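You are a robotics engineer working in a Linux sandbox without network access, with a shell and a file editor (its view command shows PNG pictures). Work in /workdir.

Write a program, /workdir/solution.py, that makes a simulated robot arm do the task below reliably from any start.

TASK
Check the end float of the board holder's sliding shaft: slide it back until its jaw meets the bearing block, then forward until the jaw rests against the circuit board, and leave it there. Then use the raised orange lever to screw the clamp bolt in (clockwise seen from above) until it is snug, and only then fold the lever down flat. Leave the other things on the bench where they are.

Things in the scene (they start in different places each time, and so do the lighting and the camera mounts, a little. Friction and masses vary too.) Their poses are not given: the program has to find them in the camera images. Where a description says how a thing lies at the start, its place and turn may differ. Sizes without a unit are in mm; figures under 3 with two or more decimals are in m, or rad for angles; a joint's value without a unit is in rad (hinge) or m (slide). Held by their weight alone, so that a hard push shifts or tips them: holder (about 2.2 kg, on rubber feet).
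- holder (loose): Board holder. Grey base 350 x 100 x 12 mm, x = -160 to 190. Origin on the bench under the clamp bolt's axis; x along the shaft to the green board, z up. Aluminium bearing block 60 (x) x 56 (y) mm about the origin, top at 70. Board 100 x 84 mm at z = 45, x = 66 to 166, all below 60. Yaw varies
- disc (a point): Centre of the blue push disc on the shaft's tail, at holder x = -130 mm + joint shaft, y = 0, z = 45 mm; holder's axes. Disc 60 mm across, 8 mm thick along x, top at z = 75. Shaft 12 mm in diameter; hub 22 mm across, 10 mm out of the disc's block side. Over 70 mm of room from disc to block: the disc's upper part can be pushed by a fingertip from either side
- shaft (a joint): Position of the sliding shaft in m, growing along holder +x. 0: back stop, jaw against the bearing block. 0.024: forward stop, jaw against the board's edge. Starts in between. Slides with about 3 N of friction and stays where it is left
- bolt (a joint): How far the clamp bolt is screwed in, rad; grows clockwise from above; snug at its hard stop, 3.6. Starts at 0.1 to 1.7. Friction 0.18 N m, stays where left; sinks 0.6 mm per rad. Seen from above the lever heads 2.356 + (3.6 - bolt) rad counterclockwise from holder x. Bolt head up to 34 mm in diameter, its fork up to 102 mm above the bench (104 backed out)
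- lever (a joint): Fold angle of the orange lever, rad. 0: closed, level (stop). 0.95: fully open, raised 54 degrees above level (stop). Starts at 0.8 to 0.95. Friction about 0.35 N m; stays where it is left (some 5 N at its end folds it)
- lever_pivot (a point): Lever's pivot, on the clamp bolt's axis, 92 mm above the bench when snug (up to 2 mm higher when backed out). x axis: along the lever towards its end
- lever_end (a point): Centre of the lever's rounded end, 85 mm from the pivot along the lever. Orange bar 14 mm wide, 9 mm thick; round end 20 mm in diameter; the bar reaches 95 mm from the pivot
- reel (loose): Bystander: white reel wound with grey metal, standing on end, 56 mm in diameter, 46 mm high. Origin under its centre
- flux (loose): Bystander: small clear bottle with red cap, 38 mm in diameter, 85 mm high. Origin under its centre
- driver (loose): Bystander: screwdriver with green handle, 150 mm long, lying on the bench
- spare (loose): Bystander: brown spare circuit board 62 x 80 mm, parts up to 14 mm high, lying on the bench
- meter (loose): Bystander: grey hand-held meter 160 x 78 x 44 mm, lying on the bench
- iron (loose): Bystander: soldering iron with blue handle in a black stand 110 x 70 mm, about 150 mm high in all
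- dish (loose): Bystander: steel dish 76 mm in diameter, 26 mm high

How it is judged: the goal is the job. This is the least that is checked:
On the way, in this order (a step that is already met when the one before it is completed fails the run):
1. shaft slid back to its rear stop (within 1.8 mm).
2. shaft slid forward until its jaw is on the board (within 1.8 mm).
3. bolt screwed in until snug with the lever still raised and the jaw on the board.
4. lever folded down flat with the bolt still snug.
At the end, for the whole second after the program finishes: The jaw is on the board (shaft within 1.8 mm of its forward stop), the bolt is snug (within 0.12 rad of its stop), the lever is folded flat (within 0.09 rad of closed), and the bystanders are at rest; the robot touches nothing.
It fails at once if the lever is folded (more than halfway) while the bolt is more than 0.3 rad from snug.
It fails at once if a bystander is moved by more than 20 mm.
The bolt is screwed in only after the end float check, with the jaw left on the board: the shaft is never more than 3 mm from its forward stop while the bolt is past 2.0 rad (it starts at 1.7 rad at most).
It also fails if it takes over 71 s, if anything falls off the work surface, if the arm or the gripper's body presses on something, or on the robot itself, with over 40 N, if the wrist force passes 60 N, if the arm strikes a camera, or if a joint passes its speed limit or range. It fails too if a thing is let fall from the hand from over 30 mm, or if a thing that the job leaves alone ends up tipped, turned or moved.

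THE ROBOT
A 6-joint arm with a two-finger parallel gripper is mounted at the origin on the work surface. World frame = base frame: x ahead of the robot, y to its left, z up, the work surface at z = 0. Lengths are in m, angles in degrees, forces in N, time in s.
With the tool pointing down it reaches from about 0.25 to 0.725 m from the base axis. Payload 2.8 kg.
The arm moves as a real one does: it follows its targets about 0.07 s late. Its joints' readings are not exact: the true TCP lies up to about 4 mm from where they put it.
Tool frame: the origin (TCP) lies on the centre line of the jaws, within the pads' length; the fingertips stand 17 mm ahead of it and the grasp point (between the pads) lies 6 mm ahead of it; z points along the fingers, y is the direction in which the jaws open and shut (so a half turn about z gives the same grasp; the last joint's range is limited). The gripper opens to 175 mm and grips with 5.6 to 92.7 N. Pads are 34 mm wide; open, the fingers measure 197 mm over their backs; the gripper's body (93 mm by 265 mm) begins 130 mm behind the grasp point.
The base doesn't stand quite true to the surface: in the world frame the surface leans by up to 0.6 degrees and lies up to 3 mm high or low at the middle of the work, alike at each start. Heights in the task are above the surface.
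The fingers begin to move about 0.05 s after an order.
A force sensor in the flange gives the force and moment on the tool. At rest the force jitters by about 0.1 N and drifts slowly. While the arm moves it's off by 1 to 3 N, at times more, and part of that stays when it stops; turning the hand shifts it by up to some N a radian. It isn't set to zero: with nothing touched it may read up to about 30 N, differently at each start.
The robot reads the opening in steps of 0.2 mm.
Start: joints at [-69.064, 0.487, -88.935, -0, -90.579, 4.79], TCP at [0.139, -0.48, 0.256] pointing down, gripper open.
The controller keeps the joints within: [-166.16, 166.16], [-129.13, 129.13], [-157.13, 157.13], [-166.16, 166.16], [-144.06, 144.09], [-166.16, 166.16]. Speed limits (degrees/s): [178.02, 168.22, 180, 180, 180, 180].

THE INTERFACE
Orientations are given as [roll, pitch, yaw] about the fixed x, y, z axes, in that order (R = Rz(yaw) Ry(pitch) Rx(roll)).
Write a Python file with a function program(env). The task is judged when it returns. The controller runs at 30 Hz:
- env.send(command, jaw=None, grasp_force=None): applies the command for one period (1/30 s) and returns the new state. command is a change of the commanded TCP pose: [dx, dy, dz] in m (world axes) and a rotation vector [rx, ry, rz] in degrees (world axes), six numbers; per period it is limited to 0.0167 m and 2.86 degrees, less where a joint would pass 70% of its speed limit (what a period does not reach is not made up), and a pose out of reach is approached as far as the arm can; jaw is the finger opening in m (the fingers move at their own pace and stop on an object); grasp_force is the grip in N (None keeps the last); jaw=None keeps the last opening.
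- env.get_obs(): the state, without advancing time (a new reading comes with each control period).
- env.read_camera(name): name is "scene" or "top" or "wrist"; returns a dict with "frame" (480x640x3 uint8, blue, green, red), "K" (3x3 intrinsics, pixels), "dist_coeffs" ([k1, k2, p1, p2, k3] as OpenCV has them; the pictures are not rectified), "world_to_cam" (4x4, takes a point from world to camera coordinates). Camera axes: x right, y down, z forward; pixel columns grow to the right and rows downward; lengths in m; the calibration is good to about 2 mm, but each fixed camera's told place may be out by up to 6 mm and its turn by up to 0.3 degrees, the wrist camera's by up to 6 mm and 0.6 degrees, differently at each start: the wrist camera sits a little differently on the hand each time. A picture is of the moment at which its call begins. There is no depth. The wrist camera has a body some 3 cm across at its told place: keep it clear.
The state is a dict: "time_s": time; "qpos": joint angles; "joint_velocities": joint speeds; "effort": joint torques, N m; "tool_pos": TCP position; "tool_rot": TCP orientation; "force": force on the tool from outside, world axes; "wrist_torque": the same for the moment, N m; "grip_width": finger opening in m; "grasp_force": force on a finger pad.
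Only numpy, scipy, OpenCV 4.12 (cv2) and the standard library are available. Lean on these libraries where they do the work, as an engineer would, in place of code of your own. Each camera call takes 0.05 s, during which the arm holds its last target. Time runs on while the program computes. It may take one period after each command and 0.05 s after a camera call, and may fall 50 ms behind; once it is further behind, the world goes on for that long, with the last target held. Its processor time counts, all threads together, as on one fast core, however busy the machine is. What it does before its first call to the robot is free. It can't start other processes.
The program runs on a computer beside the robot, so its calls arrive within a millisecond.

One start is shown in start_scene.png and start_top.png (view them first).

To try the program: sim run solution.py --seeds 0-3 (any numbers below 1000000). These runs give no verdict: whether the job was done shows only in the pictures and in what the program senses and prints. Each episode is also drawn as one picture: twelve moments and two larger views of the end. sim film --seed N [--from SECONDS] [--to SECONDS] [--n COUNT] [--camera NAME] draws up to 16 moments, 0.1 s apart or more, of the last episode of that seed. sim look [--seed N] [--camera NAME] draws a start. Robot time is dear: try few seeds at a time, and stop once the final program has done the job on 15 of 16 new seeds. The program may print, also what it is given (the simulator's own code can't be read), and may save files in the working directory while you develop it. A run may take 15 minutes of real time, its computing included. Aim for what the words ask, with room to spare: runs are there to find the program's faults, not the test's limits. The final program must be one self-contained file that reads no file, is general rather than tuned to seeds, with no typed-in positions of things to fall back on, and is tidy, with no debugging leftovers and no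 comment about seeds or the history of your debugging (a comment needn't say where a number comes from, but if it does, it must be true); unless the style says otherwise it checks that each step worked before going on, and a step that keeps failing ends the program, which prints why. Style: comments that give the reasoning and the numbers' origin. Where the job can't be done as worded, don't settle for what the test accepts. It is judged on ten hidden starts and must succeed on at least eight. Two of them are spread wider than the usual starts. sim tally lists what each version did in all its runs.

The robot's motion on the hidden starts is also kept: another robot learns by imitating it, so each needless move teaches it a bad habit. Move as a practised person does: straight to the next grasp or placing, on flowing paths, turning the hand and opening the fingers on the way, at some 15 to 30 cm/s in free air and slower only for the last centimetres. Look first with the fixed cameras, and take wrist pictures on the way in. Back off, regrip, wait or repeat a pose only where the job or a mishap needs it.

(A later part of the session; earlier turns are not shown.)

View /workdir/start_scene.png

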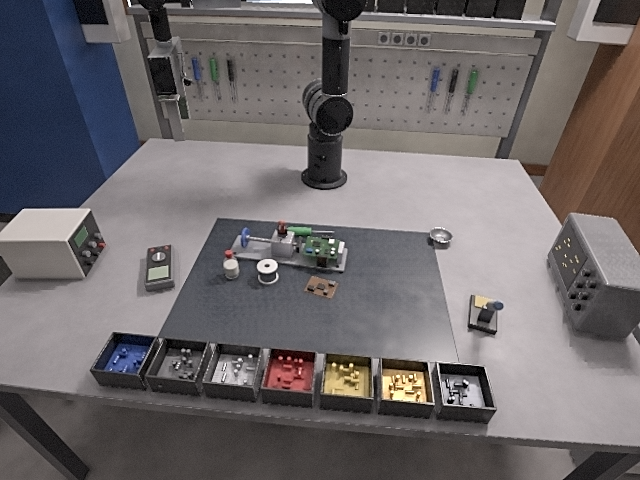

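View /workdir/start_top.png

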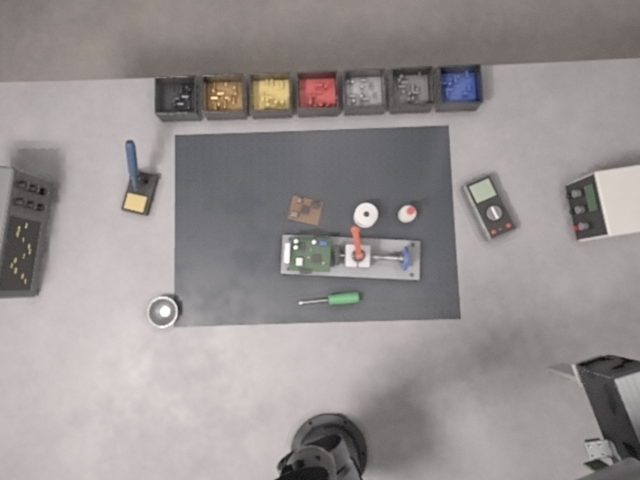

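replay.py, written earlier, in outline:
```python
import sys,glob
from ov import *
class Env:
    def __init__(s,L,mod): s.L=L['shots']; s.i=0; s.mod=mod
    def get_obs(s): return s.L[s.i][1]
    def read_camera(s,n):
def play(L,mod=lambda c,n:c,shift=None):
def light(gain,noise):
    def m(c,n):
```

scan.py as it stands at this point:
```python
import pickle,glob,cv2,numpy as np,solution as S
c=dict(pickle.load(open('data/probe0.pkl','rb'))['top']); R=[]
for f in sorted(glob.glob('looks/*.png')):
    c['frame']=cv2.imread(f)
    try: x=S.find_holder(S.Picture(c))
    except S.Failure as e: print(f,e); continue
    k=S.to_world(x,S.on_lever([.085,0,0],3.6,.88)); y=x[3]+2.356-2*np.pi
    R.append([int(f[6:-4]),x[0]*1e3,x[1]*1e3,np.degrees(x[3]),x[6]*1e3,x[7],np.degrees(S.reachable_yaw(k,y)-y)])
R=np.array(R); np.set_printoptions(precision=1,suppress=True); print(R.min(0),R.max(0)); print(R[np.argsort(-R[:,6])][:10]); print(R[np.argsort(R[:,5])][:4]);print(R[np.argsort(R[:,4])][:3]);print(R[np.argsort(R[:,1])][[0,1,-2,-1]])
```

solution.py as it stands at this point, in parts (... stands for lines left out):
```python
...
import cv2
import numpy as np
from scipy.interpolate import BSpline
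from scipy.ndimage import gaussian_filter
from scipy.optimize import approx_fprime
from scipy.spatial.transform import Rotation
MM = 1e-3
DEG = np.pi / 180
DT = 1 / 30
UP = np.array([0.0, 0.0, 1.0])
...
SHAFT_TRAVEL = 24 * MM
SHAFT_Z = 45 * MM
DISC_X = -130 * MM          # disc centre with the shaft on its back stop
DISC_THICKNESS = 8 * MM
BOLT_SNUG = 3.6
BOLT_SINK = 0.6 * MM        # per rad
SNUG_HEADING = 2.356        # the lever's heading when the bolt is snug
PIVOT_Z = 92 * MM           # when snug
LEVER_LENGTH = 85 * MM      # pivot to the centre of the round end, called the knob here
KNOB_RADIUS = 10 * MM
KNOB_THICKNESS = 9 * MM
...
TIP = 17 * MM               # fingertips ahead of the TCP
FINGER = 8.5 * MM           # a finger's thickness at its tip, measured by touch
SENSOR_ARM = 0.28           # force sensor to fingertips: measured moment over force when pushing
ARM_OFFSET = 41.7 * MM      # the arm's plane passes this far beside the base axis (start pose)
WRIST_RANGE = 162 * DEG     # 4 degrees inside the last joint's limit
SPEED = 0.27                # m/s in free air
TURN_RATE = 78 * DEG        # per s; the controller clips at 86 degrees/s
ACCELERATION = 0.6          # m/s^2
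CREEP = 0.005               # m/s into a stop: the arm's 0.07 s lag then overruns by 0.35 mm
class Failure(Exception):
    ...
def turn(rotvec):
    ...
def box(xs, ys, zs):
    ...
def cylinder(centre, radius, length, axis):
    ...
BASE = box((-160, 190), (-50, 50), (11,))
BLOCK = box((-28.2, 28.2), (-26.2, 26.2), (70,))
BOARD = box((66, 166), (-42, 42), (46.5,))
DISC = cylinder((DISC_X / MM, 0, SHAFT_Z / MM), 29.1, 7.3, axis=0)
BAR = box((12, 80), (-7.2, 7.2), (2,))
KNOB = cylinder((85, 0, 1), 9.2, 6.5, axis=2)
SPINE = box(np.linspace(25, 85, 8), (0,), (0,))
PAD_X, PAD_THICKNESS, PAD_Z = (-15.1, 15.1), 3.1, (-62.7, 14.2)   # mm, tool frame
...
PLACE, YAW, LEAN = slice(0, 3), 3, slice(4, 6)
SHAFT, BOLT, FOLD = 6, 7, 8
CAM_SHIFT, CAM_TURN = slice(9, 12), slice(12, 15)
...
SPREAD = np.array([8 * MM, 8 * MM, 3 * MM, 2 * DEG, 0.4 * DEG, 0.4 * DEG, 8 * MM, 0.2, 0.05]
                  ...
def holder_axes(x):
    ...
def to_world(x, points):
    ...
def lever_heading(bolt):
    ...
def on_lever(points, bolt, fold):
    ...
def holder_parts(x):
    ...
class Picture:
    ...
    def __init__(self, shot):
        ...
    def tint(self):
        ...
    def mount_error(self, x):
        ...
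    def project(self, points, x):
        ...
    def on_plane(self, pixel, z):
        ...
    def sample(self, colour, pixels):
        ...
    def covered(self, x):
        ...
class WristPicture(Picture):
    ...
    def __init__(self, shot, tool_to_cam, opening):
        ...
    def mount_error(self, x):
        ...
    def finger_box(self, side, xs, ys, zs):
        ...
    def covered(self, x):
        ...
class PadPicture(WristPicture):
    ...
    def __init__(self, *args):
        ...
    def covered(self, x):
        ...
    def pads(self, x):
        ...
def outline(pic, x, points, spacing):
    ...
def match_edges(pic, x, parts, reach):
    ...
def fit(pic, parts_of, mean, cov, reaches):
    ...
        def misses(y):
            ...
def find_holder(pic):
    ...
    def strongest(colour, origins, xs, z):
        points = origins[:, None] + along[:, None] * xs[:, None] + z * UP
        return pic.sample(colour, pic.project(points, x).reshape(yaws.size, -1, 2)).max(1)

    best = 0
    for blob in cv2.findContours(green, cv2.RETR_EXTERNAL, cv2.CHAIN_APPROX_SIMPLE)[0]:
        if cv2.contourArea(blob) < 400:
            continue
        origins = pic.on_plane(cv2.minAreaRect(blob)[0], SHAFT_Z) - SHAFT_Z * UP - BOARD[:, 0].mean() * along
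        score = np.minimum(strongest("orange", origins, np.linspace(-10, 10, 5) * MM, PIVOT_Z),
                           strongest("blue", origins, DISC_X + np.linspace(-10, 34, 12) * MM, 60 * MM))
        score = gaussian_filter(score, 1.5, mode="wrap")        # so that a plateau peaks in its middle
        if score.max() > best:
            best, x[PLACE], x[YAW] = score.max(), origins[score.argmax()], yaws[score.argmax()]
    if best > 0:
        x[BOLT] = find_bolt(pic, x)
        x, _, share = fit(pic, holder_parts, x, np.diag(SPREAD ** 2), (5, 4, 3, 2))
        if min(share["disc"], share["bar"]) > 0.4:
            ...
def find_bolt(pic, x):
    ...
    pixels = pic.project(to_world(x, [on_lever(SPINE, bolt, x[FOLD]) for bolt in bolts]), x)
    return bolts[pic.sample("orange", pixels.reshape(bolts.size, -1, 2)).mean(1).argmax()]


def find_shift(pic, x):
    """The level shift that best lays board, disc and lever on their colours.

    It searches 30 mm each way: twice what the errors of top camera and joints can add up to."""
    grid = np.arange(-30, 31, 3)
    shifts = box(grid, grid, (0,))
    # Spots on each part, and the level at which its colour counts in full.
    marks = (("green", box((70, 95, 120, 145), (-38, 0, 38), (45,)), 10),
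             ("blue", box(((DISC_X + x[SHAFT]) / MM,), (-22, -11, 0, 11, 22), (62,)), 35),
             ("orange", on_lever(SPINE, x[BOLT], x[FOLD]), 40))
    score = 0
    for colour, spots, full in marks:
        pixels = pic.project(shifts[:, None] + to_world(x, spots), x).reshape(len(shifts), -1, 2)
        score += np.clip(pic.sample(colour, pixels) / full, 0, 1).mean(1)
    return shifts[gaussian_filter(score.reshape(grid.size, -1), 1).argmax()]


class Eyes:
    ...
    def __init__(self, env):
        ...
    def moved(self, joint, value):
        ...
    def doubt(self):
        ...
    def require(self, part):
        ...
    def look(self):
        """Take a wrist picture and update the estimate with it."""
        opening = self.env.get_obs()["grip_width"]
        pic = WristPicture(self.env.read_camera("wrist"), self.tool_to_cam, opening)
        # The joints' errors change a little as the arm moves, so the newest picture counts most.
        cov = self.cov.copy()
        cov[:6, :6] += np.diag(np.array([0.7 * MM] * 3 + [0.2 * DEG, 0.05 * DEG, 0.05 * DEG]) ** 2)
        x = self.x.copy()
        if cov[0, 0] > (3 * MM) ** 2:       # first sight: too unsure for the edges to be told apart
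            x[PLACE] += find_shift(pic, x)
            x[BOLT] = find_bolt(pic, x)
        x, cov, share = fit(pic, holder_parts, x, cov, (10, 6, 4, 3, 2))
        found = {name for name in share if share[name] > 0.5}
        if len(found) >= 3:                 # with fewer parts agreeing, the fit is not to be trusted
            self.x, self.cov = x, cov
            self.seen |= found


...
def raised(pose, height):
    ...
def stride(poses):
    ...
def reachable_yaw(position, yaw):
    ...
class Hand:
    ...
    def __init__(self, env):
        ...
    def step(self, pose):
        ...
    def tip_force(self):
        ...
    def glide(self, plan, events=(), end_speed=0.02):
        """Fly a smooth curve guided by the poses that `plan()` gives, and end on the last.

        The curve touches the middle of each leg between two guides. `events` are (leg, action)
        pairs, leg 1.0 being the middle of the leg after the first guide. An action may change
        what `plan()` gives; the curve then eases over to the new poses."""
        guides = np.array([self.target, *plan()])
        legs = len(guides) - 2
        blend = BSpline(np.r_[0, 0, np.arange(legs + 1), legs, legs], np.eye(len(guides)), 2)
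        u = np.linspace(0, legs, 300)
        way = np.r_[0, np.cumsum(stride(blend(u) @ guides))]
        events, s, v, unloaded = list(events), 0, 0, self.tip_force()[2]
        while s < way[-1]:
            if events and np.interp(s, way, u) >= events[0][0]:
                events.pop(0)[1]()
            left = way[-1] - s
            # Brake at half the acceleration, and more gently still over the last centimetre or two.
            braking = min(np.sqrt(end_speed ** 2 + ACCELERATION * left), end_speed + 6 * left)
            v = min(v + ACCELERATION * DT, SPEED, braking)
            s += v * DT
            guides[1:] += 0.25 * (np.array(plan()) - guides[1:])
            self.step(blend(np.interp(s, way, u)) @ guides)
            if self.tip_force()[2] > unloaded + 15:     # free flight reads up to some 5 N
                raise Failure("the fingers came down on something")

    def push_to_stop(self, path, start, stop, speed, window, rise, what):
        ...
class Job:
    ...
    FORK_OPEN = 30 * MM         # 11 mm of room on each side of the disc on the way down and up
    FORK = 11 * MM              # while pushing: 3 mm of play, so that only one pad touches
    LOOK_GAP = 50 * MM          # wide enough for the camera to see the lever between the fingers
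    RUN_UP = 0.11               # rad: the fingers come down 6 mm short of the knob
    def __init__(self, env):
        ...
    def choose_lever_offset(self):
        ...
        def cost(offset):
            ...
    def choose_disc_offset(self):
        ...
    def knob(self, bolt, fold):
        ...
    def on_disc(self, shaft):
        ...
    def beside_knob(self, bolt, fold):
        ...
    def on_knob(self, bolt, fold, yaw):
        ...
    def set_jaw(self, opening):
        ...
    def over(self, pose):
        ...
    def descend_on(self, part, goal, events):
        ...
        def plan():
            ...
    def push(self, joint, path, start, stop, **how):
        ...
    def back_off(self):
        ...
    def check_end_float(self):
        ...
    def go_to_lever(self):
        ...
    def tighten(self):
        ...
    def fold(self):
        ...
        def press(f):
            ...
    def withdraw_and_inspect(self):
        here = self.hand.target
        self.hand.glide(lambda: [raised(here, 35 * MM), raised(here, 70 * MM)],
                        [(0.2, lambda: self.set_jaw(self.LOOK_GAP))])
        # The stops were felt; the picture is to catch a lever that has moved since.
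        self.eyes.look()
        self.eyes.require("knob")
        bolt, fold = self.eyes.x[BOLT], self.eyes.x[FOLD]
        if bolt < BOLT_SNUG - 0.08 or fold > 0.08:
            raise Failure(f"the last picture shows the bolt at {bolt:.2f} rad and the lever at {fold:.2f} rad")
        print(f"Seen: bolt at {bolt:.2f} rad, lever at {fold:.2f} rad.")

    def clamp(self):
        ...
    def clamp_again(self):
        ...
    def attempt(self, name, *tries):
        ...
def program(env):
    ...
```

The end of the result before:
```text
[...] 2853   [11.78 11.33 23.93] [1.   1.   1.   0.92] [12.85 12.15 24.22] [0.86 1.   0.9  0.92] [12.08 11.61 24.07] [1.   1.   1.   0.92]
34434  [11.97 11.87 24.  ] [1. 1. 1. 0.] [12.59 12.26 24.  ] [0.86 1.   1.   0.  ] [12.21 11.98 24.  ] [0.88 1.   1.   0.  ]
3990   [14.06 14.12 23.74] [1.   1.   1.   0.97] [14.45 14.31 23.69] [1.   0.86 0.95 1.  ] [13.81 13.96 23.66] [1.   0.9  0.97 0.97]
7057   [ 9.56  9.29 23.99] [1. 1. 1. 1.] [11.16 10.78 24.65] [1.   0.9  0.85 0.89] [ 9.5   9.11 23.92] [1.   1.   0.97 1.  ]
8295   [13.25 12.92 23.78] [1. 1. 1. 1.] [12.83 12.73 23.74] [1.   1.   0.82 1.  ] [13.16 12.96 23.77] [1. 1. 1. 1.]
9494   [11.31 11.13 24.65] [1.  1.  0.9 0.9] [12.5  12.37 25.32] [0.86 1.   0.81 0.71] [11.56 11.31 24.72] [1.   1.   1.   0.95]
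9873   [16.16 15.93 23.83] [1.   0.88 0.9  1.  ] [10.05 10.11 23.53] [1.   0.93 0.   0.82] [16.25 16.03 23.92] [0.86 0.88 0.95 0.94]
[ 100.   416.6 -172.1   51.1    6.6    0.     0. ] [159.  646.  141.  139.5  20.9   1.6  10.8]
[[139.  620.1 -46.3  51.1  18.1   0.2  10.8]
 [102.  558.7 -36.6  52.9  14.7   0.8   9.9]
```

```bash
cd /workdir; sim run solution.py --seeds 3006,4000-4007 | grep -v -e printed -e drawn
```

```text
seed 3006: ran (13.5 s)
  peaks (forces smoothed over 0.04 s; joint_speed as a share of its limit): {'wrist_N': 8.69, 'joint_speed': 0.44}
    End float 24.2 mm; the jaw is on the board.
    Bolt snug: stop felt at 3.59 rad.
    Lever flat: stop felt at -0.01 rad.
    Seen: bolt at 3.60 rad, lever at 0.03 rad.
seed 4000: ran (14.53 s)
  peaks (forces smoothed over 0.04 s; joint_speed as a share of its limit): {'wrist_N': 10.61, 'joint_speed': 0.42}
    End float 24.2 mm; the jaw is on the board.
    Bolt snug: stop felt at 3.58 rad.
    Lever flat: stop felt at -0.02 rad.
    Seen: bolt at 3.60 rad, lever at 0.04 rad.
seed 4001: ran (13.13 s)
  peaks (forces smoothed over 0.04 s; joint_speed as a share of its limit): {'wrist_N': 8.33, 'joint_speed': 0.44}
    End float 24.3 mm; the jaw is on the board.
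    Bolt snug: stop felt at 3.59 rad.
    Lever flat: stop felt at 0.01 rad.
    Seen: bolt at 3.60 rad, lever at 0.05 rad.
seed 4002: ran (14.4 s)
  peaks (forces smoothed over 0.04 s; joint_speed as a share of its limit): {'wrist_N': 8.98, 'joint_speed': 0.44}
    End float 24.4 mm; the jaw is on the board.
    Bolt snug: stop felt at 3.60 rad.
    Lever flat: stop felt at -0.01 rad.
    Seen: bolt at 3.60 rad, lever at 0.02 rad.
seed 4003: ran (13.4 s)
  peaks (forces smoothed over 0.04 s; joint_speed as a share of its limit): {'wrist_N': 9.35, 'joint_speed': 0.44}
    End float 24.2 mm; the jaw is on the board.
    Bolt snug: stop felt at 3.62 rad.
    Lever flat: stop felt at 0.02 rad.
    Seen: bolt at 3.61 rad, lever at 0.05 rad.
seed 4004: ran (13.53 s)
  peaks (forces smoothed over 0.04 s; joint_speed as a share of its limit): {'wrist_N': 9.49, 'joint_speed': 0.45}
    End float 24.3 mm; the jaw is on the board.
    Bolt snug: stop felt at 3.62 rad.
    Lever flat: stop felt at 0.01 rad.
    Seen: bolt at 3.62 rad, lever at 0.06 rad.
seed 4005: ran (13.83 s)
  peaks (forces smoothed over 0.04 s; joint_speed as a share of its limit): {'wrist_N': 7.93, 'joint_speed': 0.44}
    End float 24.3 mm; the jaw is on the board.
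    Bolt snug: stop felt at 3.60 rad.
    Lever flat: stop felt at -0.00 rad.
    Seen: bolt at 3.60 rad, lever at 0.02 rad.
seed 4006: ran (14.3 s)
  peaks (forces smoothed over 0.04 s; joint_speed as a share of its limit): {'wrist_N': 8.11, 'joint_speed': 0.45}
    End float 24.3 mm; the jaw is on the board.
    Bolt snug: stop felt at 3.61 rad.
    Lever flat: stop felt at -0.00 rad.
    Seen: bolt at 3.61 rad, lever at 0.05 rad.
seed 4007: ran (13.33 s)
  peaks (forces smoothed over 0.04 s; joint_speed as a share of its limit): {'wrist_N': 8.96, 'joint_speed': 0.47}
    End float 24.3 mm; the jaw is on the board.
    Bolt snug: stop felt at 3.61 rad.
    Lever flat: stop felt at 0.01 rad.
    Seen: bolt at 3.61 rad, lever at 0.03 rad.
9 run
```

```bash
cd /workdir; python - <<'E'
s=open('solution.py').read()
def rep(a,b,n=1):
    global s
    assert s.count(a)==n,(s.count(a),a); s=s.replace(a,b)
rep('''        # The stops were felt; the picture is to catch a lever that has moved since.
''','''        # The stops were felt; the picture is to catch a lever that has moved since. From above it
        # gives the fold only roughly: a lever pressed onto its stop reads up to 0.06 rad.
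''')
rep("fold > 0.08:","fold > 0.11:")
rep("# free flight reads up to some 5 N","# motion alone adds up to some 4 N")
rep("each way: twice what","each way: about twice what")
open('solution.py','w').write(s)
E
sed -n '54,300p' solution.py; wc -l solution.py
```

```text
# ======================================== The model ========================================

def turn(rotvec):
    return cv2.Rodrigues(np.array(rotvec, float))[0]


def box(xs, ys, zs):
    """Corners of a box (or rectangle) given in mm."""
    return np.array([[x, y, z] for x in xs for y in ys for z in zs], float) * MM


def cylinder(centre, radius, length, axis):
    """Points on both rims of a cylinder along x (axis 0) or z (axis 2), given in mm."""
    a = np.linspace(0, 2 * np.pi, 24, endpoint=False)
    rims = [np.c_[np.full(a.size, s * length / 2), radius * np.cos(a), radius * np.sin(a)] for s in (-1, 1)]
    return (np.roll(np.vstack(rims), axis, axis=1) + centre) * MM


# The parts as the cameras show them. The sizes were measured in wrist pictures; they differ
# from the described ones by the rounding of the edges. The lever's parts are in its own frame.
BASE = box((-160, 190), (-50, 50), (11,))
BLOCK = box((-28.2, 28.2), (-26.2, 26.2), (70,))
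BOARD = box((66, 166), (-42, 42), (46.5,))
DISC = cylinder((DISC_X / MM, 0, SHAFT_Z / MM), 29.1, 7.3, axis=0)
BAR = box((12, 80), (-7.2, 7.2), (2,))
KNOB = cylinder((85, 0, 1), 9.2, 6.5, axis=2)
SPINE = box(np.linspace(25, 85, 8), (0,), (0,))
PAD_X, PAD_THICKNESS, PAD_Z = (-15.1, 15.1), 3.1, (-62.7, 14.2)   # mm, tool frame

# The state that is estimated: the holder's pose, its three joints, the wrist camera's mount error.
PLACE, YAW, LEAN = slice(0, 3), 3, slice(4, 6)
SHAFT, BOLT, FOLD = 6, 7, 8
CAM_SHIFT, CAM_TURN = slice(9, 12), slice(12, 15)
# Its spread before the first wrist picture, from the described ranges and calibration errors.
SPREAD = np.array([8 * MM, 8 * MM, 3 * MM, 2 * DEG, 0.4 * DEG, 0.4 * DEG, 8 * MM, 0.2, 0.05]
                  + [4 * MM] * 3 + [0.4 * DEG] * 3)


def holder_axes(x):
    return turn([*x[LEAN], 0]) @ turn([0, 0, x[YAW]])


def to_world(x, points):
    return np.asarray(points) @ holder_axes(x).T + x[PLACE]


def lever_heading(bolt):
    return SNUG_HEADING + BOLT_SNUG - bolt


def on_lever(points, bolt, fold):
    """Points of the lever's frame in the holder's frame."""
    axes = turn(lever_heading(bolt) * UP) @ turn([0, -fold, 0])
    return np.asarray(points) @ axes.T + (PIVOT_Z + BOLT_SINK * (BOLT_SNUG - bolt)) * UP


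def holder_parts(x):
    """The holder's convex parts, lowest first: name -> (colour, world points)."""
    parts = {"base": ("light", BASE), "block": ("light", BLOCK), "board": ("green", BOARD),
             "disc": ("blue", DISC + [x[SHAFT], 0, 0]),
             "bar": ("orange", on_lever(BAR, x[BOLT], x[FOLD])),
             "knob": ("orange", on_lever(KNOB, x[BOLT], x[FOLD]))}
    axes = holder_axes(x)
    return {name: (colour, points @ axes.T + x[PLACE]) for name, (colour, points) in parts.items()}


# ========================================= Seeing ==========================================

class Picture:
    """A fixed camera's picture, split into colour channels, and its projection."""

    def __init__(self, shot):
        self.K, self.dist, self.world_to_cam = (
            np.array(shot[key], float) for key in ("K", "dist_coeffs", "world_to_cam"))
        b, g, r = cv2.split(cv2.GaussianBlur(shot["frame"].astype(np.float32), (0, 0), 0.8))
        # Colour differences are near zero on everything grey, however it is lit.
        self.channel = {"light": g, "orange": r - g, "green": g - (r + b) / 2, "blue": b - (r + g) / 2}

    def tint(self):
        """How much greener than the bench each pixel is, as a share of its brightness."""
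        tint = self.channel["green"] / (self.channel["light"] + 15)     # 15 calms the dark pixels
        return tint - np.median(tint[::8, ::8])

    def mount_error(self, x):
        return np.zeros(3), np.zeros(3)

    def project(self, points, x):
        T = self.world_to_cam
        in_camera = np.reshape(points, (-1, 3)) @ T[:3, :3].T + T[:3, 3]
        return cv2.projectPoints(in_camera, *self.mount_error(x), self.K, self.dist)[0][:, 0]

    def on_plane(self, pixel, z):
        """Where a pixel's ray meets the level plane at height z."""
        T = np.linalg.inv(self.world_to_cam)
        ray = T[:3, :3] @ [*cv2.undistortPoints(np.array([[pixel]], float), self.K, self.dist)[0, 0], 1]
        return T[:3, 3] + ray * (z - T[2, 3]) / ray[2]

    def sample(self, colour, pixels):
        return cv2.remap(self.channel[colour], pixels.astype(np.float32), None, cv2.INTER_LINEAR,
                         borderMode=cv2.BORDER_REPLICATE)

    def covered(self, x):
        """Mask of the pixels in which the holder cannot be seen."""
        return np.zeros(self.channel["light"].shape, np.uint8)


class WristPicture(Picture):
    """A wrist picture: it has a mount error and shows the fingers."""

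    def __init__(self, shot, tool_to_cam, opening):
        super().__init__(shot)
        self.tool_to_world = np.linalg.inv(self.world_to_cam) @ tool_to_cam
        self.half_gap = opening / 2 / MM

    def mount_error(self, x):
        return x[CAM_TURN], x[CAM_SHIFT]

    def finger_box(self, side, xs, ys, zs):
        """World corners of a box on one finger; y counts outwards from the pad's face."""
        corners = box(xs, [side * (self.half_gap + y) for y in ys], zs)
        return corners @ self.tool_to_world[:3, :3].T + self.tool_to_world[:3, 3]

    def covered(self, x):
        mask = super().covered(x)
        mask[335:] = 1      # the gripper's body and the fingers' carriages fill the rows below
        for side in (-1, 1):
            finger = self.finger_box(side, (-21, 21), (-2, 14), (-110, 19))   # with 2 to 4 mm to spare
            cv2.fillConvexPoly(mask, cv2.convexHull(self.project(finger, x).astype(np.int32)), 1)
        return mask


class PadPicture(WristPicture):
    """A wrist picture of the finger pads over the bare bench."""

    def __init__(self, *args):
        super().__init__(*args)
        # Lit or shaded, the pads are some 7 % greener than the bench. Clipping about half of
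        # that leaves their outline and wipes out their ribs.
        self.channel["pad"] = 1000 * cv2.GaussianBlur(np.clip(self.tint(), 0.02, 0.05), (0, 0), 0.8)

    def covered(self, x):
        return Picture.covered(self, x)

    def pads(self, x):
        return {name: ("pad", self.finger_box(side, PAD_X, (0, PAD_THICKNESS), PAD_Z))
                for name, side in (("left pad", -1), ("right pad", 1))}


def outline(pic, x, points, spacing):
    """Evenly spaced spots on a convex part's outline in the picture.

    Returns each spot as weights on the part's points, its outward normal, and the outline."""
    uv = pic.project(points, x)
    a = cv2.convexHull(uv.astype(np.float32), returnPoints=False)[:, 0]
    b = np.roll(a, -1)
    side = uv[b] - uv[a]
    length = np.linalg.norm(side, axis=1)
    ends = np.cumsum(length)
    s = np.arange(spacing / 2, ends[-1], spacing)
    k = np.searchsorted(ends, s)
    left = (ends[k] - s) / length[k]
    weights = np.zeros((s.size, len(points)))
    weights[np.arange(s.size), a[k]] = left
    weights[np.arange(s.size), b[k]] = 1 - left
    return weights, side[k][:, ::-1] * [1, -1] / length[k, None], uv[a].round().astype(np.int32)


def match_edges(pic, x, parts, reach):
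    """Search across each outline, `reach` pixels either way, for the steepest fall of its colour.

    Returns name -> (weights, normals, edge pixels, number of spots in view)."""
    steps = np.arange(-reach - 1, reach + 1.01, 0.5)
    covered = pic.covered(x)
    corner = np.array(covered.shape[::-1]) - 1
    found = {}
    for name in reversed(parts):    # highest first, as each part hides those below it
        colour, points = parts[name]
        # The base's long outline is sampled thinly so that it does not outvote the other parts.
        weights, normal, hull = outline(pic, x, points, 8 if name == "base" else 4)
        spots = weights @ points
        uv = pic.project(spots, x)
        profile = pic.sample(colour, uv[:, None] + steps[:, None] * normal[:, None])
        fall = profile[:, :-2] - profile[:, 2:]
        k = fall[:, 1:-1].argmax(1) + 1
        before, peak, after = (fall[np.arange(k.size), k + d] for d in (-1, 0, 1))
        offset = steps[k + 1] + 0.25 * (before - after) / np.minimum(before - 2 * peak + after, -1e-6)
        col, row = np.clip(uv.round().astype(int), 0, corner).T
        in_view = (covered[row, col] == 0) & (np.minimum(uv, corner - uv).min(1) > reach)
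        if name == "disc":          # only its rim is sure to look blue: seen aslant, its faces mirror grey
            in_view &= spots[:, 2] > points[:, 2].mean()
        good = in_view & (peak > 3) & (peak >= np.maximum(before, after))   # 3 levels: above the noise
        found[name] = weights[good], normal[good], (uv + offset[:, None] * normal)[good], in_view.sum()
        cv2.fillConvexPoly(covered, hull, 1)
        cv2.polylines(covered, [hull], True, 1, 3)
    return found


def fit(pic, parts_of, mean, cov, reaches):
    """Update a Gaussian estimate so that the parts' outlines lie on the picture's edges.

    Returns the state, its covariance and, by part, the share of its outline that matches."""
    # Edges are found to some 0.3 px, but neighbouring spots err alike, so each counts for less.
    sigma = 1.5
    x, prior = mean.copy(), np.linalg.inv(cov)
    for reach in reaches:
        found = match_edges(pic, x, parts_of(x), reach)
        weights, normals, edges, in_view = zip(*found.values())
        splits = np.cumsum([len(e) for e in edges])
        if splits[-1] < 20:
            return mean, cov, dict.fromkeys(found, 0.0)
        normals, edges = np.vstack(normals), np.vstack(edges)

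        def misses(y):
            parts = parts_of(y)
            spots = np.vstack([w @ parts[name][1] for name, w in zip(found, weights)])
            return ((pic.project(spots, y) - edges) * normals).sum(1)

        miss, J = misses(x), approx_fprime(x, misses, 1e-6)
        step = np.zeros(x.size)
        for _ in range(5):          # Cauchy weights, which shed the edges of other things
            w = 1 / (1 + ((miss + J @ step) / (reach / 4)) ** 2) / sigma ** 2
            information = prior + J.T * w @ J
            step = np.linalg.solve(information, prior @ (mean - x) - J.T * w @ miss)
        x += step
    close = np.split(abs(miss + J @ step) < sigma, splits[:-1])
    share = {name: c.sum() / max(n, 1) for name, c, n in zip(found, close, in_view)}
    return x, np.linalg.inv(information), share


def find_holder(pic):
    """The holder's state from the top picture: a green board with lever and disc in line with it."""
    x = np.zeros(SPREAD.size)
    x[SHAFT], x[FOLD] = SHAFT_TRAVEL / 2, 0.875     # the middle of their starting ranges
    # The board's tint is about 0.11, and it covers some 1300 pixels.
    green = cv2.morphologyEx((pic.tint() > 0.05).astype(np.uint8), cv2.MORPH_CLOSE, np.ones((5, 5)))
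    yaws = np.arange(-180, 180, 2) * DEG
    along = np.c_[np.cos(yaws), np.sin(yaws), 0 * yaws]

    def strongest(colour, origins, xs, z):
        points = origins[:, None] + along[:, None] * xs[:, None] + z * UP
        return pic.sample(colour, pic.project(points, x).reshape(yaws.size, -1, 2)).max(1)

    best = 0
    for blob in cv2.findContours(green, cv2.RETR_EXTERNAL, cv2.CHAIN_APPROX_SIMPLE)[0]:
        if cv2.contourArea(blob) < 400:
            continue
        origins = pic.on_plane(cv2.minAreaRect(blob)[0], SHAFT_Z) - SHAFT_Z * UP - BOARD[:, 0].mean() * along
693 solution.py
```

```bash
cd /workdir; mkdir -p lw; for s in $(seq 160 259); do f=$(sim look --seed $s --camera top | awk '{print $2}'); mv $f looks/$s.png; done; for s in $(seq 160 239); do f=$(sim look --seed $s --camera wrist | awk '{print $2}'); mv $f lw/$s.png; done
cat > t8.py <<'E'
from replay import *
_f=S.fit; sh=[]
def fit(*a):
    r=_f(*a); sh.append(r[2]); return r
S.fit=fit
D=pickle.load(open('data/probe0.pkl','rb')); c=dict(D['top']); R=[]
for f in sorted(glob.glob('looks/*.png')):
    c['frame']=cv2.imread(f)
    try: x=S.find_holder(S.Picture(c))
    except S.Failure as e: print(f,e,sh[-1]); continue
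    k=S.to_world(x,S.on_lever([.085,0,0],3.6,.88)); y=x[3]+2.356-2*np.pi
    R.append([int(f[6:-4]),*(x/U)[[0,1,3,6,7,8]],np.degrees(S.reachable_yaw(k,y)-y),*sh[-1].values()])
R=np.array(R); print(len(R),list(sh[-1])); print(R.min(0),R.max(0),sep='\n'); print(R[np.argsort(R[:,10])[:4]])
L,M=load('8295'); c=dict(L['shots'][1][2]); R=[]
for f in sorted(glob.glob('lw/*.png')):
    c['frame']=cv2.imread(f); p=S.PadPicture(c,M,.1749); x,_,s=S.fit(p,p.pads,np.zeros(15),np.diag(S.SPREAD**2),(20,12,6,3,3)); R.append([*(x/U)[9:],*s.values()])
R=np.array(R); print(R.min(0),R.mean(0),R.max(0),np.linalg.norm(R[:,:3],axis=1).max(),sep='\n')
E
python t8.py
```

```text
160 ['knob', 'bar', 'disc', 'board', 'block', 'base']
[ 100.    409.73 -176.48   46.12    6.64    0.02    0.85    0.      0.14    0.75    0.5     0.      0.68    0.66]
[259.   674.77 149.   139.51  21.19   1.71   0.91  21.07   1.     0.92   1.     0.8    1.     1.  ]
[[243.   511.78 149.   100.04  11.69   0.54   0.89   0.     1.     0.82   0.5    0.45   1.     1.  ]
 [125.   561.79  96.41  71.92   8.51   1.29   0.89   3.69   0.43   0.8    0.58   0.27   1.     0.97]
 [251.   598.92  56.84  64.56  12.96   0.44   0.87   6.86   1.     0.8    0.58   0.35   1.     1.  ]
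 [208.   674.77  69.34  75.14  12.38   1.45   0.88   0.     0.43   0.91   0.58   0.51   1.     1.  ]]
[-4.12 -6.07 -4.04 -0.36 -0.6  -0.5   0.52  0.51]
[ 0.22 -0.61  1.04  0.03 -0.05  0.03  0.95  0.93]
[4.13 4.66 7.11 0.39 0.38 0.54 1.   1.  ]
7.240746522510732
```

```bash
cd /workdir; python - <<'E'
s=open('solution.py').read()
def rep(a,b,n=1):
    global s
    assert s.count(a)==n,(s.count(a),a); s=s.replace(a,b)
rep('''        if min(share["disc"], share["bar"]) > 0.4:''','''        if parts_found(share):''')
rep('''        found = {name for name in share if share[name] > 0.5}
        if len(found) >= 3:                 # with fewer parts agreeing, the fit is not to be trusted
''','''        found = parts_found(share)
        if found:
''')
rep('''def find_holder(pic):''','''def parts_found(share):
    """The parts that a fit matched for the most part; none unless at least three agree."""
    found = {name for name in share if share[name] > 0.5}
    return found if len(found) >= 3 else set()


def find_holder(pic):''')
open('solution.py','w').write(s)
E
cat >> t8.py <<'E'
fs=sorted(glob.glob('lw/*.png')); ims=[]
for i in [*np.argsort(R[:,6:].sum(1))[:3],R[:,2].argmax()]:
    c['frame']=cv2.imread(fs[i]); p=S.PadPicture(c,M,.1749); x=np.r_[np.zeros(9),R[i,:6]*U[9:]]; print(fs[i],R[i])
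    im=cv2.resize(c['frame'],None,fx=2,fy=2,interpolation=cv2.INTER_CUBIC)
    for _,P in p.pads(x).values():
        for u in p.project(S.outline(p,x,P,3)[0]@P,x): cv2.circle(im,tuple((u*2+.5).round().astype(int).tolist()),1,(0,255,255),-1)
    ims.append(im[450:790])
cv2.imwrite('m.png',np.vstack(ims))
E
python t8.py; python scan.py | head -5
```

View /workdir/m.png

```text
160 ['knob', 'bar', 'disc', 'board', 'block', 'base']
[ 100.    409.73 -176.48   46.12    6.64    0.02    0.85    0.      0.14    0.75    0.5     0.      0.68    0.66]
[259.   674.77 149.   139.51  21.19   1.71   0.91  21.07   1.     0.92   1.     0.8    1.     1.  ]
[[243.   511.78 149.   100.04  11.69   0.54   0.89   0.     1.     0.82   0.5    0.45   1.     1.  ]
 [125.   561.79  96.41  71.92   8.51   1.29   0.89   3.69   0.43   0.8    0.58   0.27   1.     0.97]
 [251.   598.92  56.84  64.56  12.96   0.44   0.87   6.86   1.     0.8    0.58   0.35   1.     1.  ]
 [208.   674.77  69.34  75.14  12.38   1.45   0.88   0.     0.43   0.91   0.58   0.51   1.     1.  ]]
[-4.12 -6.07 -4.04 -0.36 -0.6  -0.5   0.52  0.51]
[ 0.22 -0.61  1.04  0.03 -0.05  0.03  0.95  0.93]
[4.13 4.66 7.11 0.39 0.38 0.54 1.   1.  ]
7.240746522510732
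lw/221.png [-2.26 -3.21 -0.55 -0.13  0.19 -0.18  0.82  0.51]
lw/220.png [-3.54 -1.85  0.51  0.31 -0.18  0.2   0.52  0.93]
lw/164.png [ 2.41  0.32  1.02  0.06  0.17 -0.22  0.97  0.65]
lw/203.png [ 1.33 -0.31  7.11  0.21 -0.22  0.13  0.96  0.97]
[ 100.   409.7 -176.5   46.1    6.6    0.     0. ] [259.  674.8 149.  139.5  21.2   1.7  21.1]
[[175.  612.4  -0.2  46.1  14.8   0.5  21.1]
 [139.  620.1 -46.3  51.1  18.1   0.2  10.8]
 [102.  558.7 -36.6  52.9  14.7   0.8   9.9]
 [119.  567.1  49.   61.6  12.8   0.    9.8]
```

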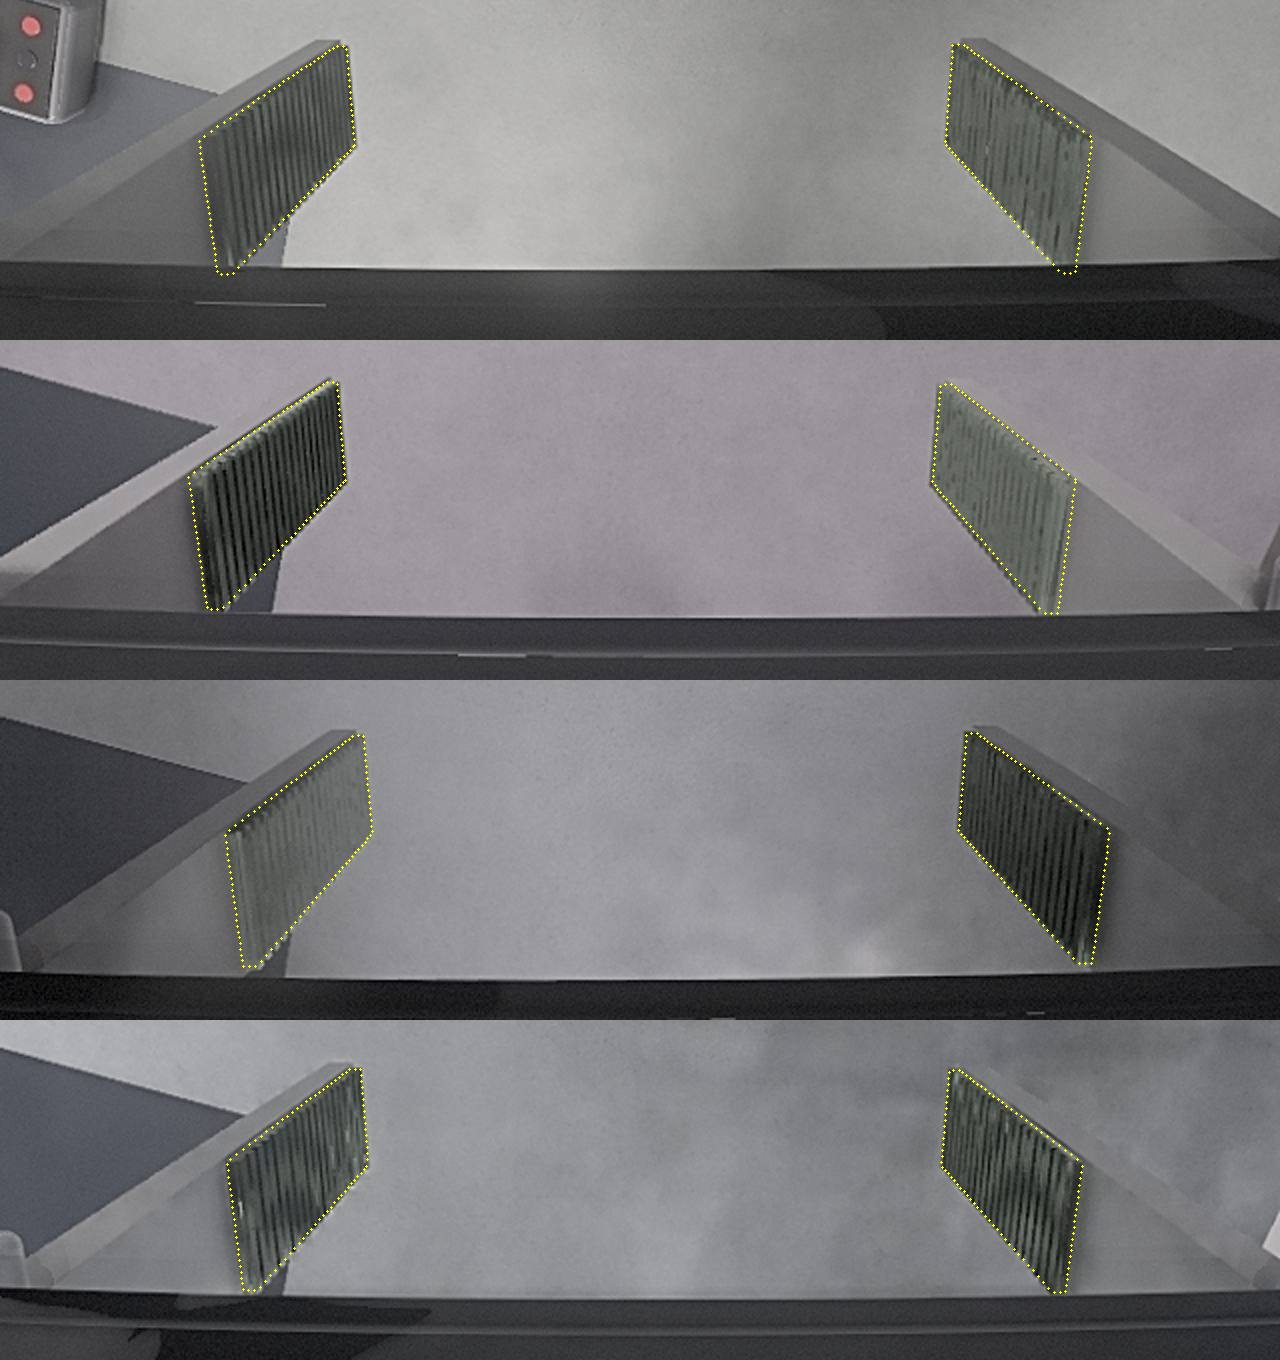

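```bash
cd /workdir; sim run solution.py --seeds 175,208,220,221,5000-5003 | grep -v -e printed
```

```text
seed 175: ran (13.87 s)
  peaks (forces smoothed over 0.04 s; joint_speed as a share of its limit): {'wrist_N': 10.51, 'joint_speed': 0.47}
    End float 24.2 mm; the jaw is on the board.
    Bolt snug: stop felt at 3.59 rad.
    Lever flat: stop felt at -0.01 rad.
    Seen: bolt at 3.61 rad, lever at 0.02 rad.
seed 208: ran (13.97 s)
  peaks (forces smoothed over 0.04 s; joint_speed as a share of its limit): {'wrist_N': 10.15, 'joint_speed': 0.45}
    End float 24.3 mm; the jaw is on the board.
    Bolt snug: stop felt at 3.64 rad.
    Lever flat: stop felt at -0.00 rad.
    Seen: bolt at 3.61 rad, lever at 0.04 rad.
seed 220: ran (13.03 s)
  peaks (forces smoothed over 0.04 s; joint_speed as a share of its limit): {'wrist_N': 8.21, 'joint_speed': 0.41}
    End float 24.1 mm; the jaw is on the board.
    Bolt snug: stop felt at 3.59 rad.
    Lever flat: stop felt at 0.01 rad.
    Seen: bolt at 3.61 rad, lever at 0.06 rad.
seed 221: ran (12.7 s)
  peaks (forces smoothed over 0.04 s; joint_speed as a share of its limit): {'wrist_N': 10.18, 'joint_speed': 0.42}
    End float 24.2 mm; the jaw is on the board.
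    Bolt snug: stop felt at 3.57 rad.
    Lever flat: stop felt at 0.02 rad.
    Seen: bolt at 3.60 rad, lever at 0.04 rad.
seed 5000: ran (13.9 s)
  peaks (forces smoothed over 0.04 s; joint_speed as a share of its limit): {'wrist_N': 8.6, 'joint_speed': 0.44}
    End float 24.3 mm; the jaw is on the board.
    Bolt snug: stop felt at 3.60 rad.
    Lever flat: stop felt at -0.01 rad.
    Seen: bolt at 3.60 rad, lever at 0.04 rad.
seed 5001: ran (13.77 s)
  peaks (forces smoothed over 0.04 s; joint_speed as a share of its limit): {'wrist_N': 9.35, 'joint_speed': 0.44}
    End float 24.2 mm; the jaw is on the board.
    Bolt snug: stop felt at 3.62 rad.
    Lever flat: stop felt at 0.01 rad.
    Seen: bolt at 3.62 rad, lever at 0.05 rad.
seed 5002: ran (14.37 s)
  peaks (forces smoothed over 0.04 s; joint_speed as a share of its limit): {'wrist_N': 9.14, 'joint_speed': 0.44}
    End float 24.2 mm; the jaw is on the board.
    Bolt snug: stop felt at 3.61 rad.
    Lever flat: stop felt at -0.01 rad.
    Seen: bolt at 3.61 rad, lever at 0.03 rad.
seed 5003: ran (13.47 s)
  peaks (forces smoothed over 0.04 s; joint_speed as a share of its limit): {'wrist_N': 9.31, 'joint_speed': 0.43}
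    End float 24.2 mm; the jaw is on the board.
    Bolt snug: stop felt at 3.62 rad.
    Lever flat: stop felt at -0.01 rad.
    Seen: bolt at 3.61 rad, lever at 0.04 rad.
seed 175 drawn, picture: /workdir/pics/film_67_175.png
seed 208 drawn, picture: /workdir/pics/film_67_208.png
seed 220 drawn, picture: /workdir/pics/film_67_220.png
seed 221 drawn, picture: /workdir/pics/film_67_221.png
seed 5000 drawn, picture: /workdir/pics/film_67_5000.png
seed 5001 drawn, picture: /workdir/pics/film_67_5001.png
seed 5002 drawn, picture: /workdir/pics/film_67_5002.png
seed 5003 drawn, picture: /workdir/pics/film_67_5003.png
8 run
```

```bash
cd /workdir; sim run solution.py --seeds 5004-5011 | grep -v -e printed -e drawn; sim tally | tail -8; python -c "
import cv2,glob,numpy as np
fs=[sorted(glob.glob(f'pics/film_*_{s}.png'))[-1] for s in [175,208,220,221,*range(5000,5012)]]
im=[cv2.resize(cv2.imread(f)[675:],None,fx=.55,fy=.55,interpolation=cv2.INTER_AREA) for f in fs]; im+=[im[0]*0]*2
cv2.imwrite('m.png',np.vstack([np.hstack(im[i:i+3]) for i in range(0,18,3)]))"; grep -n -i -e seed -e 'open(' -e pickle solution.py
```

View /workdir/m.png

```text
seed 5004: ran (13.47 s)
  peaks (forces smoothed over 0.04 s; joint_speed as a share of its limit): {'wrist_N': 8.31, 'joint_speed': 0.44}
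    End float 24.2 mm; the jaw is on the board.
    Bolt snug: stop felt at 3.61 rad.
    Lever flat: stop felt at -0.01 rad.
    Seen: bolt at 3.61 rad, lever at 0.03 rad.
seed 5005: ran (14.0 s)
  peaks (forces smoothed over 0.04 s; joint_speed as a share of its limit): {'wrist_N': 9.39, 'joint_speed': 0.45}
    End float 24.4 mm; the jaw is on the board.
    Bolt snug: stop felt at 3.62 rad.
    Lever flat: stop felt at -0.00 rad.
    Seen: bolt at 3.61 rad, lever at 0.03 rad.
seed 5006: ran (12.63 s)
  peaks (forces smoothed over 0.04 s; joint_speed as a share of its limit): {'wrist_N': 8.63, 'joint_speed': 0.46}
    End float 24.3 mm; the jaw is on the board.
    Bolt snug: stop felt at 3.60 rad.
    Lever flat: stop felt at 0.01 rad.
    Seen: bolt at 3.61 rad, lever at 0.05 rad.
seed 5007: ran (13.8 s)
  peaks (forces smoothed over 0.04 s; joint_speed as a share of its limit): {'wrist_N': 9.06, 'joint_speed': 0.43}
    End float 24.3 mm; the jaw is on the board.
    Bolt snug: stop felt at 3.57 rad.
    Lever flat: stop felt at 0.02 rad.
    Seen: bolt at 3.60 rad, lever at 0.03 rad.
seed 5008: ran (14.13 s)
  peaks (forces smoothed over 0.04 s; joint_speed as a share of its limit): {'wrist_N': 9.9, 'joint_speed': 0.42}
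    End float 24.2 mm; the jaw is on the board.
    Bolt snug: stop felt at 3.58 rad.
    Lever flat: stop felt at 0.00 rad.
    Seen: bolt at 3.59 rad, lever at 0.03 rad.
seed 5009: ran (14.47 s)
  peaks (forces smoothed over 0.04 s; joint_speed as a share of its limit): {'wrist_N': 7.81, 'joint_speed': 0.44}
    End float 24.3 mm; the jaw is on the board.
    Bolt snug: stop felt at 3.61 rad.
    Lever flat: stop felt at -0.00 rad.
    Seen: bolt at 3.60 rad, lever at 0.02 rad.
seed 5010: ran (13.43 s)
  peaks (forces smoothed over 0.04 s; joint_speed as a share of its limit): {'wrist_N': 8.69, 'joint_speed': 0.46}
    End float 24.2 mm; the jaw is on the board.
    Bolt snug: stop felt at 3.61 rad.
    Lever flat: stop felt at 0.00 rad.
    Seen: bolt at 3.61 rad, lever at 0.02 rad.
seed 5011: ran (14.37 s)
  peaks (forces smoothed over 0.04 s; joint_speed as a share of its limit): {'wrist_N': 8.53, 'joint_speed': 0.44}
    End float 24.3 mm; the jaw is on the board.
    Bolt snug: stop felt at 3.63 rad.
    Lever flat: stop felt at -0.01 rad.
    Seen: bolt at 3.61 rad, lever at 0.01 rad.
8 run
version 9, dev2.py: 1 runs, on seeds 113; peak wrist force 9 N, highest fall 0 mm, largest shift of a thing to be left alone 0 mm
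version 10, dev.py: 1 runs, on seeds 139; peak wrist force 9 N, highest fall 0 mm, largest shift of a thing to be left alone 0 mm
version 11, solution.py: 8 runs, on seeds 2000-2007; peak wrist force 13 N, highest fall 0 mm, largest shift of a thing to be left alone 0 mm
version 12, dev.py: 1 runs, on seeds 2007; peak wrist force 13 N, highest fall 0 mm, largest shift of a thing to be left alone 0 mm
version 13, solution.py: 8 runs, on seeds 3000-3007; peak wrist force 9 N, highest fall 0 mm, largest shift of a thing to be left alone 0 mm
version 14, dev.py: 1 runs, on seeds 3006; peak wrist force 8 N, highest fall 0 mm, largest shift of a thing to be left alone 0 mm
version 15, solution.py: 9 runs, on seeds 3006,4000-4007; peak wrist force 11 N, highest fall 0 mm, largest shift of a thing to be left alone 0 mm
version 16, solution.py as it stands: 16 runs, on seeds 175,208,220-221,5000-5011; peak wrist force 10 N, highest fall 0 mm, largest shift of a thing to be left alone 0 mm
```

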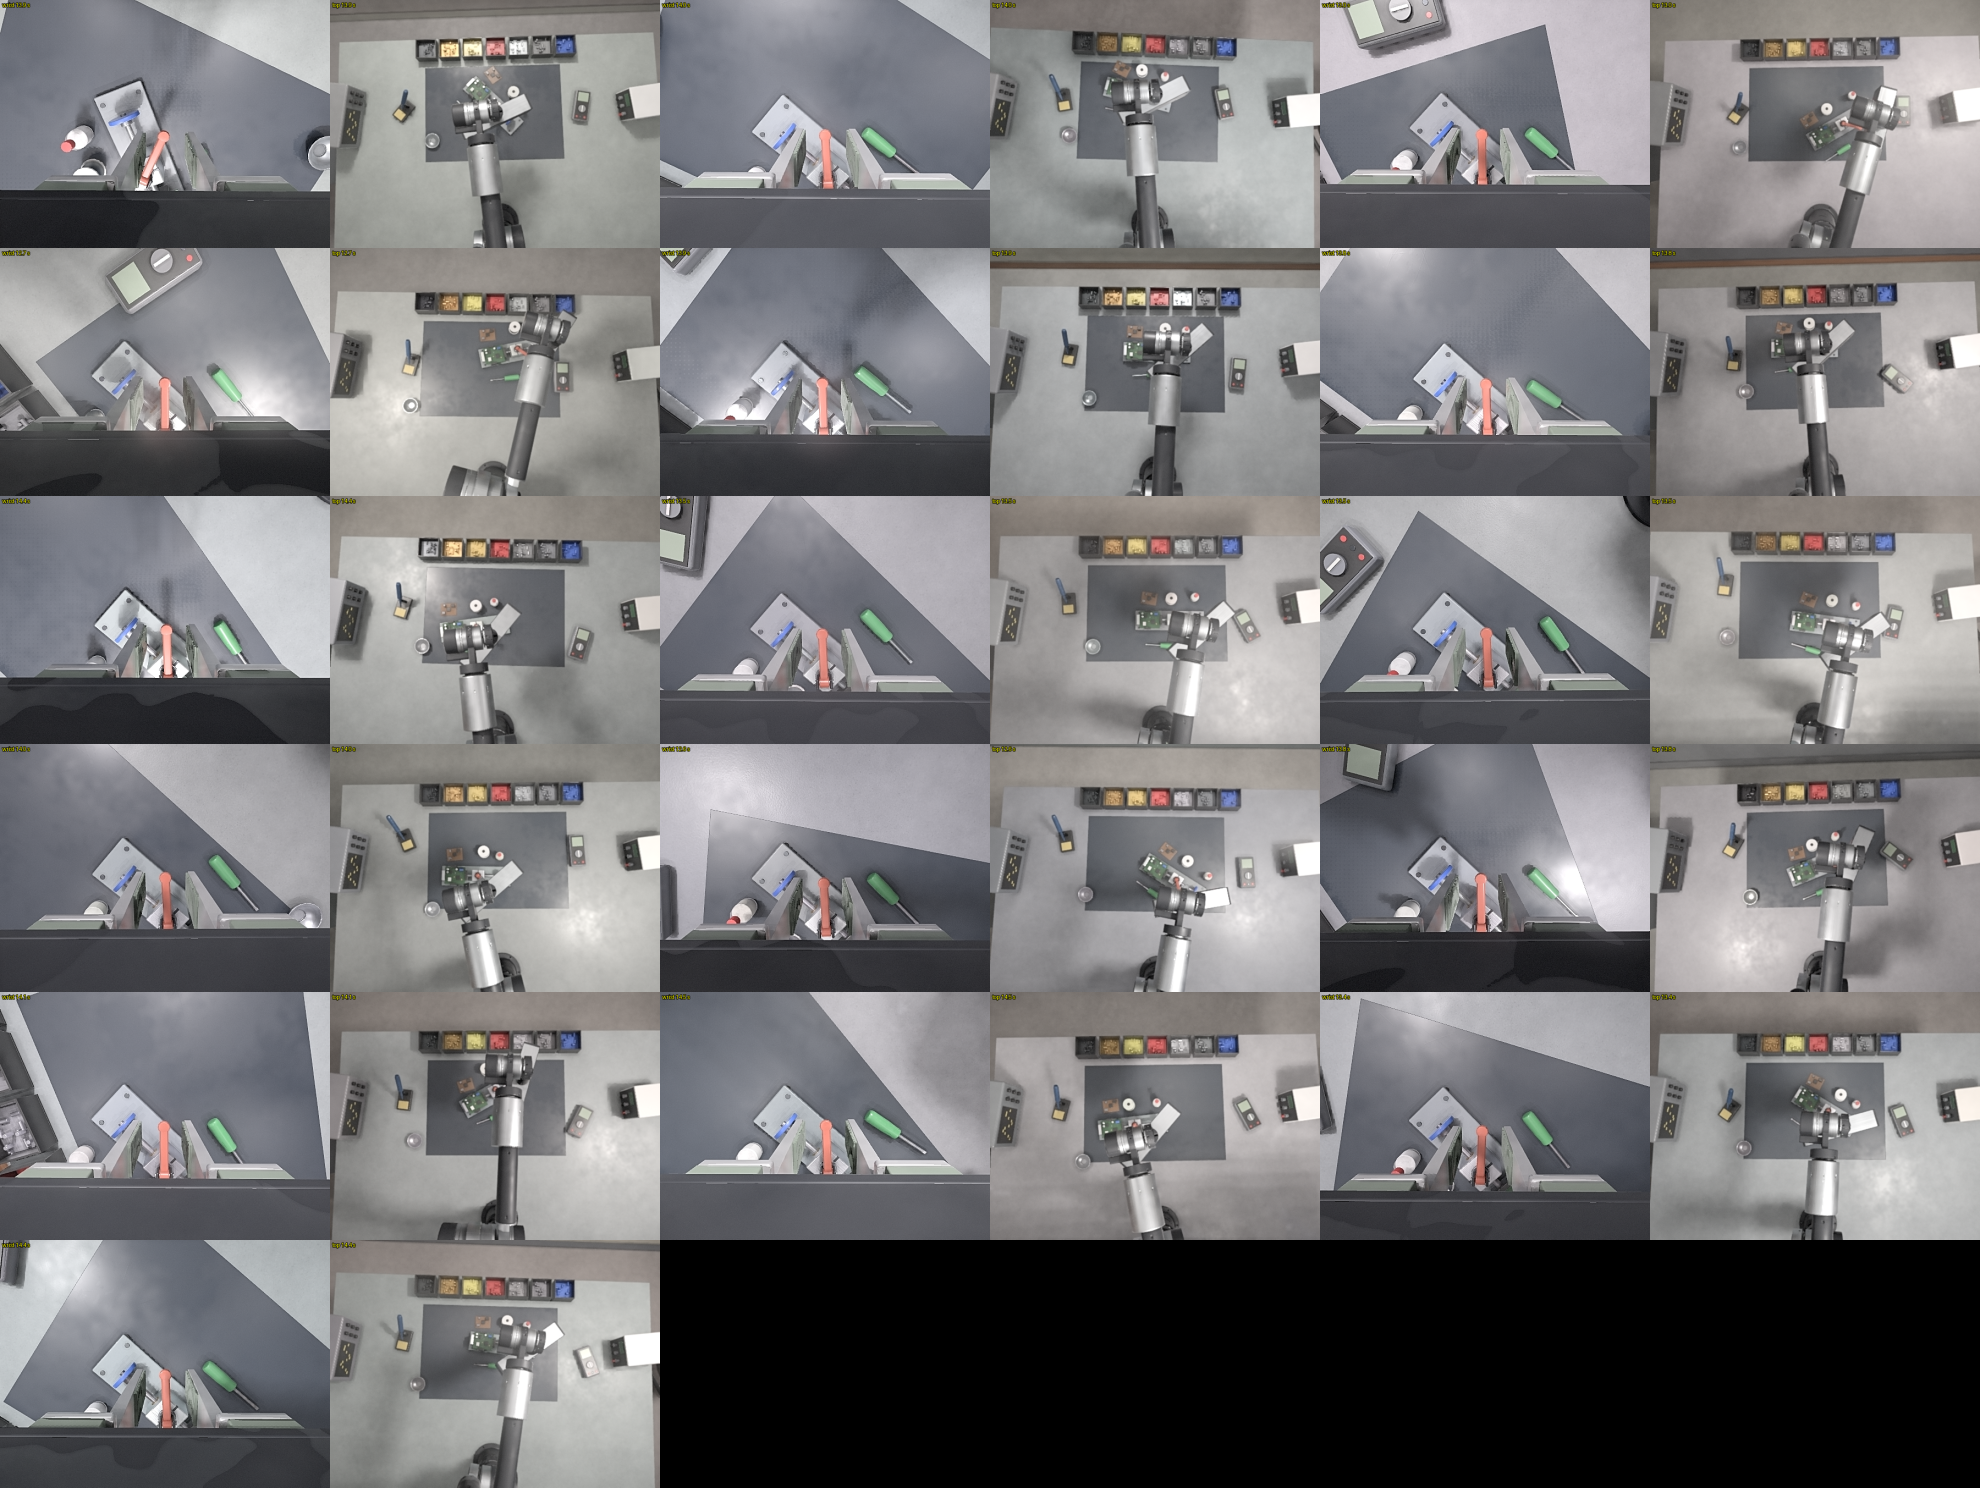

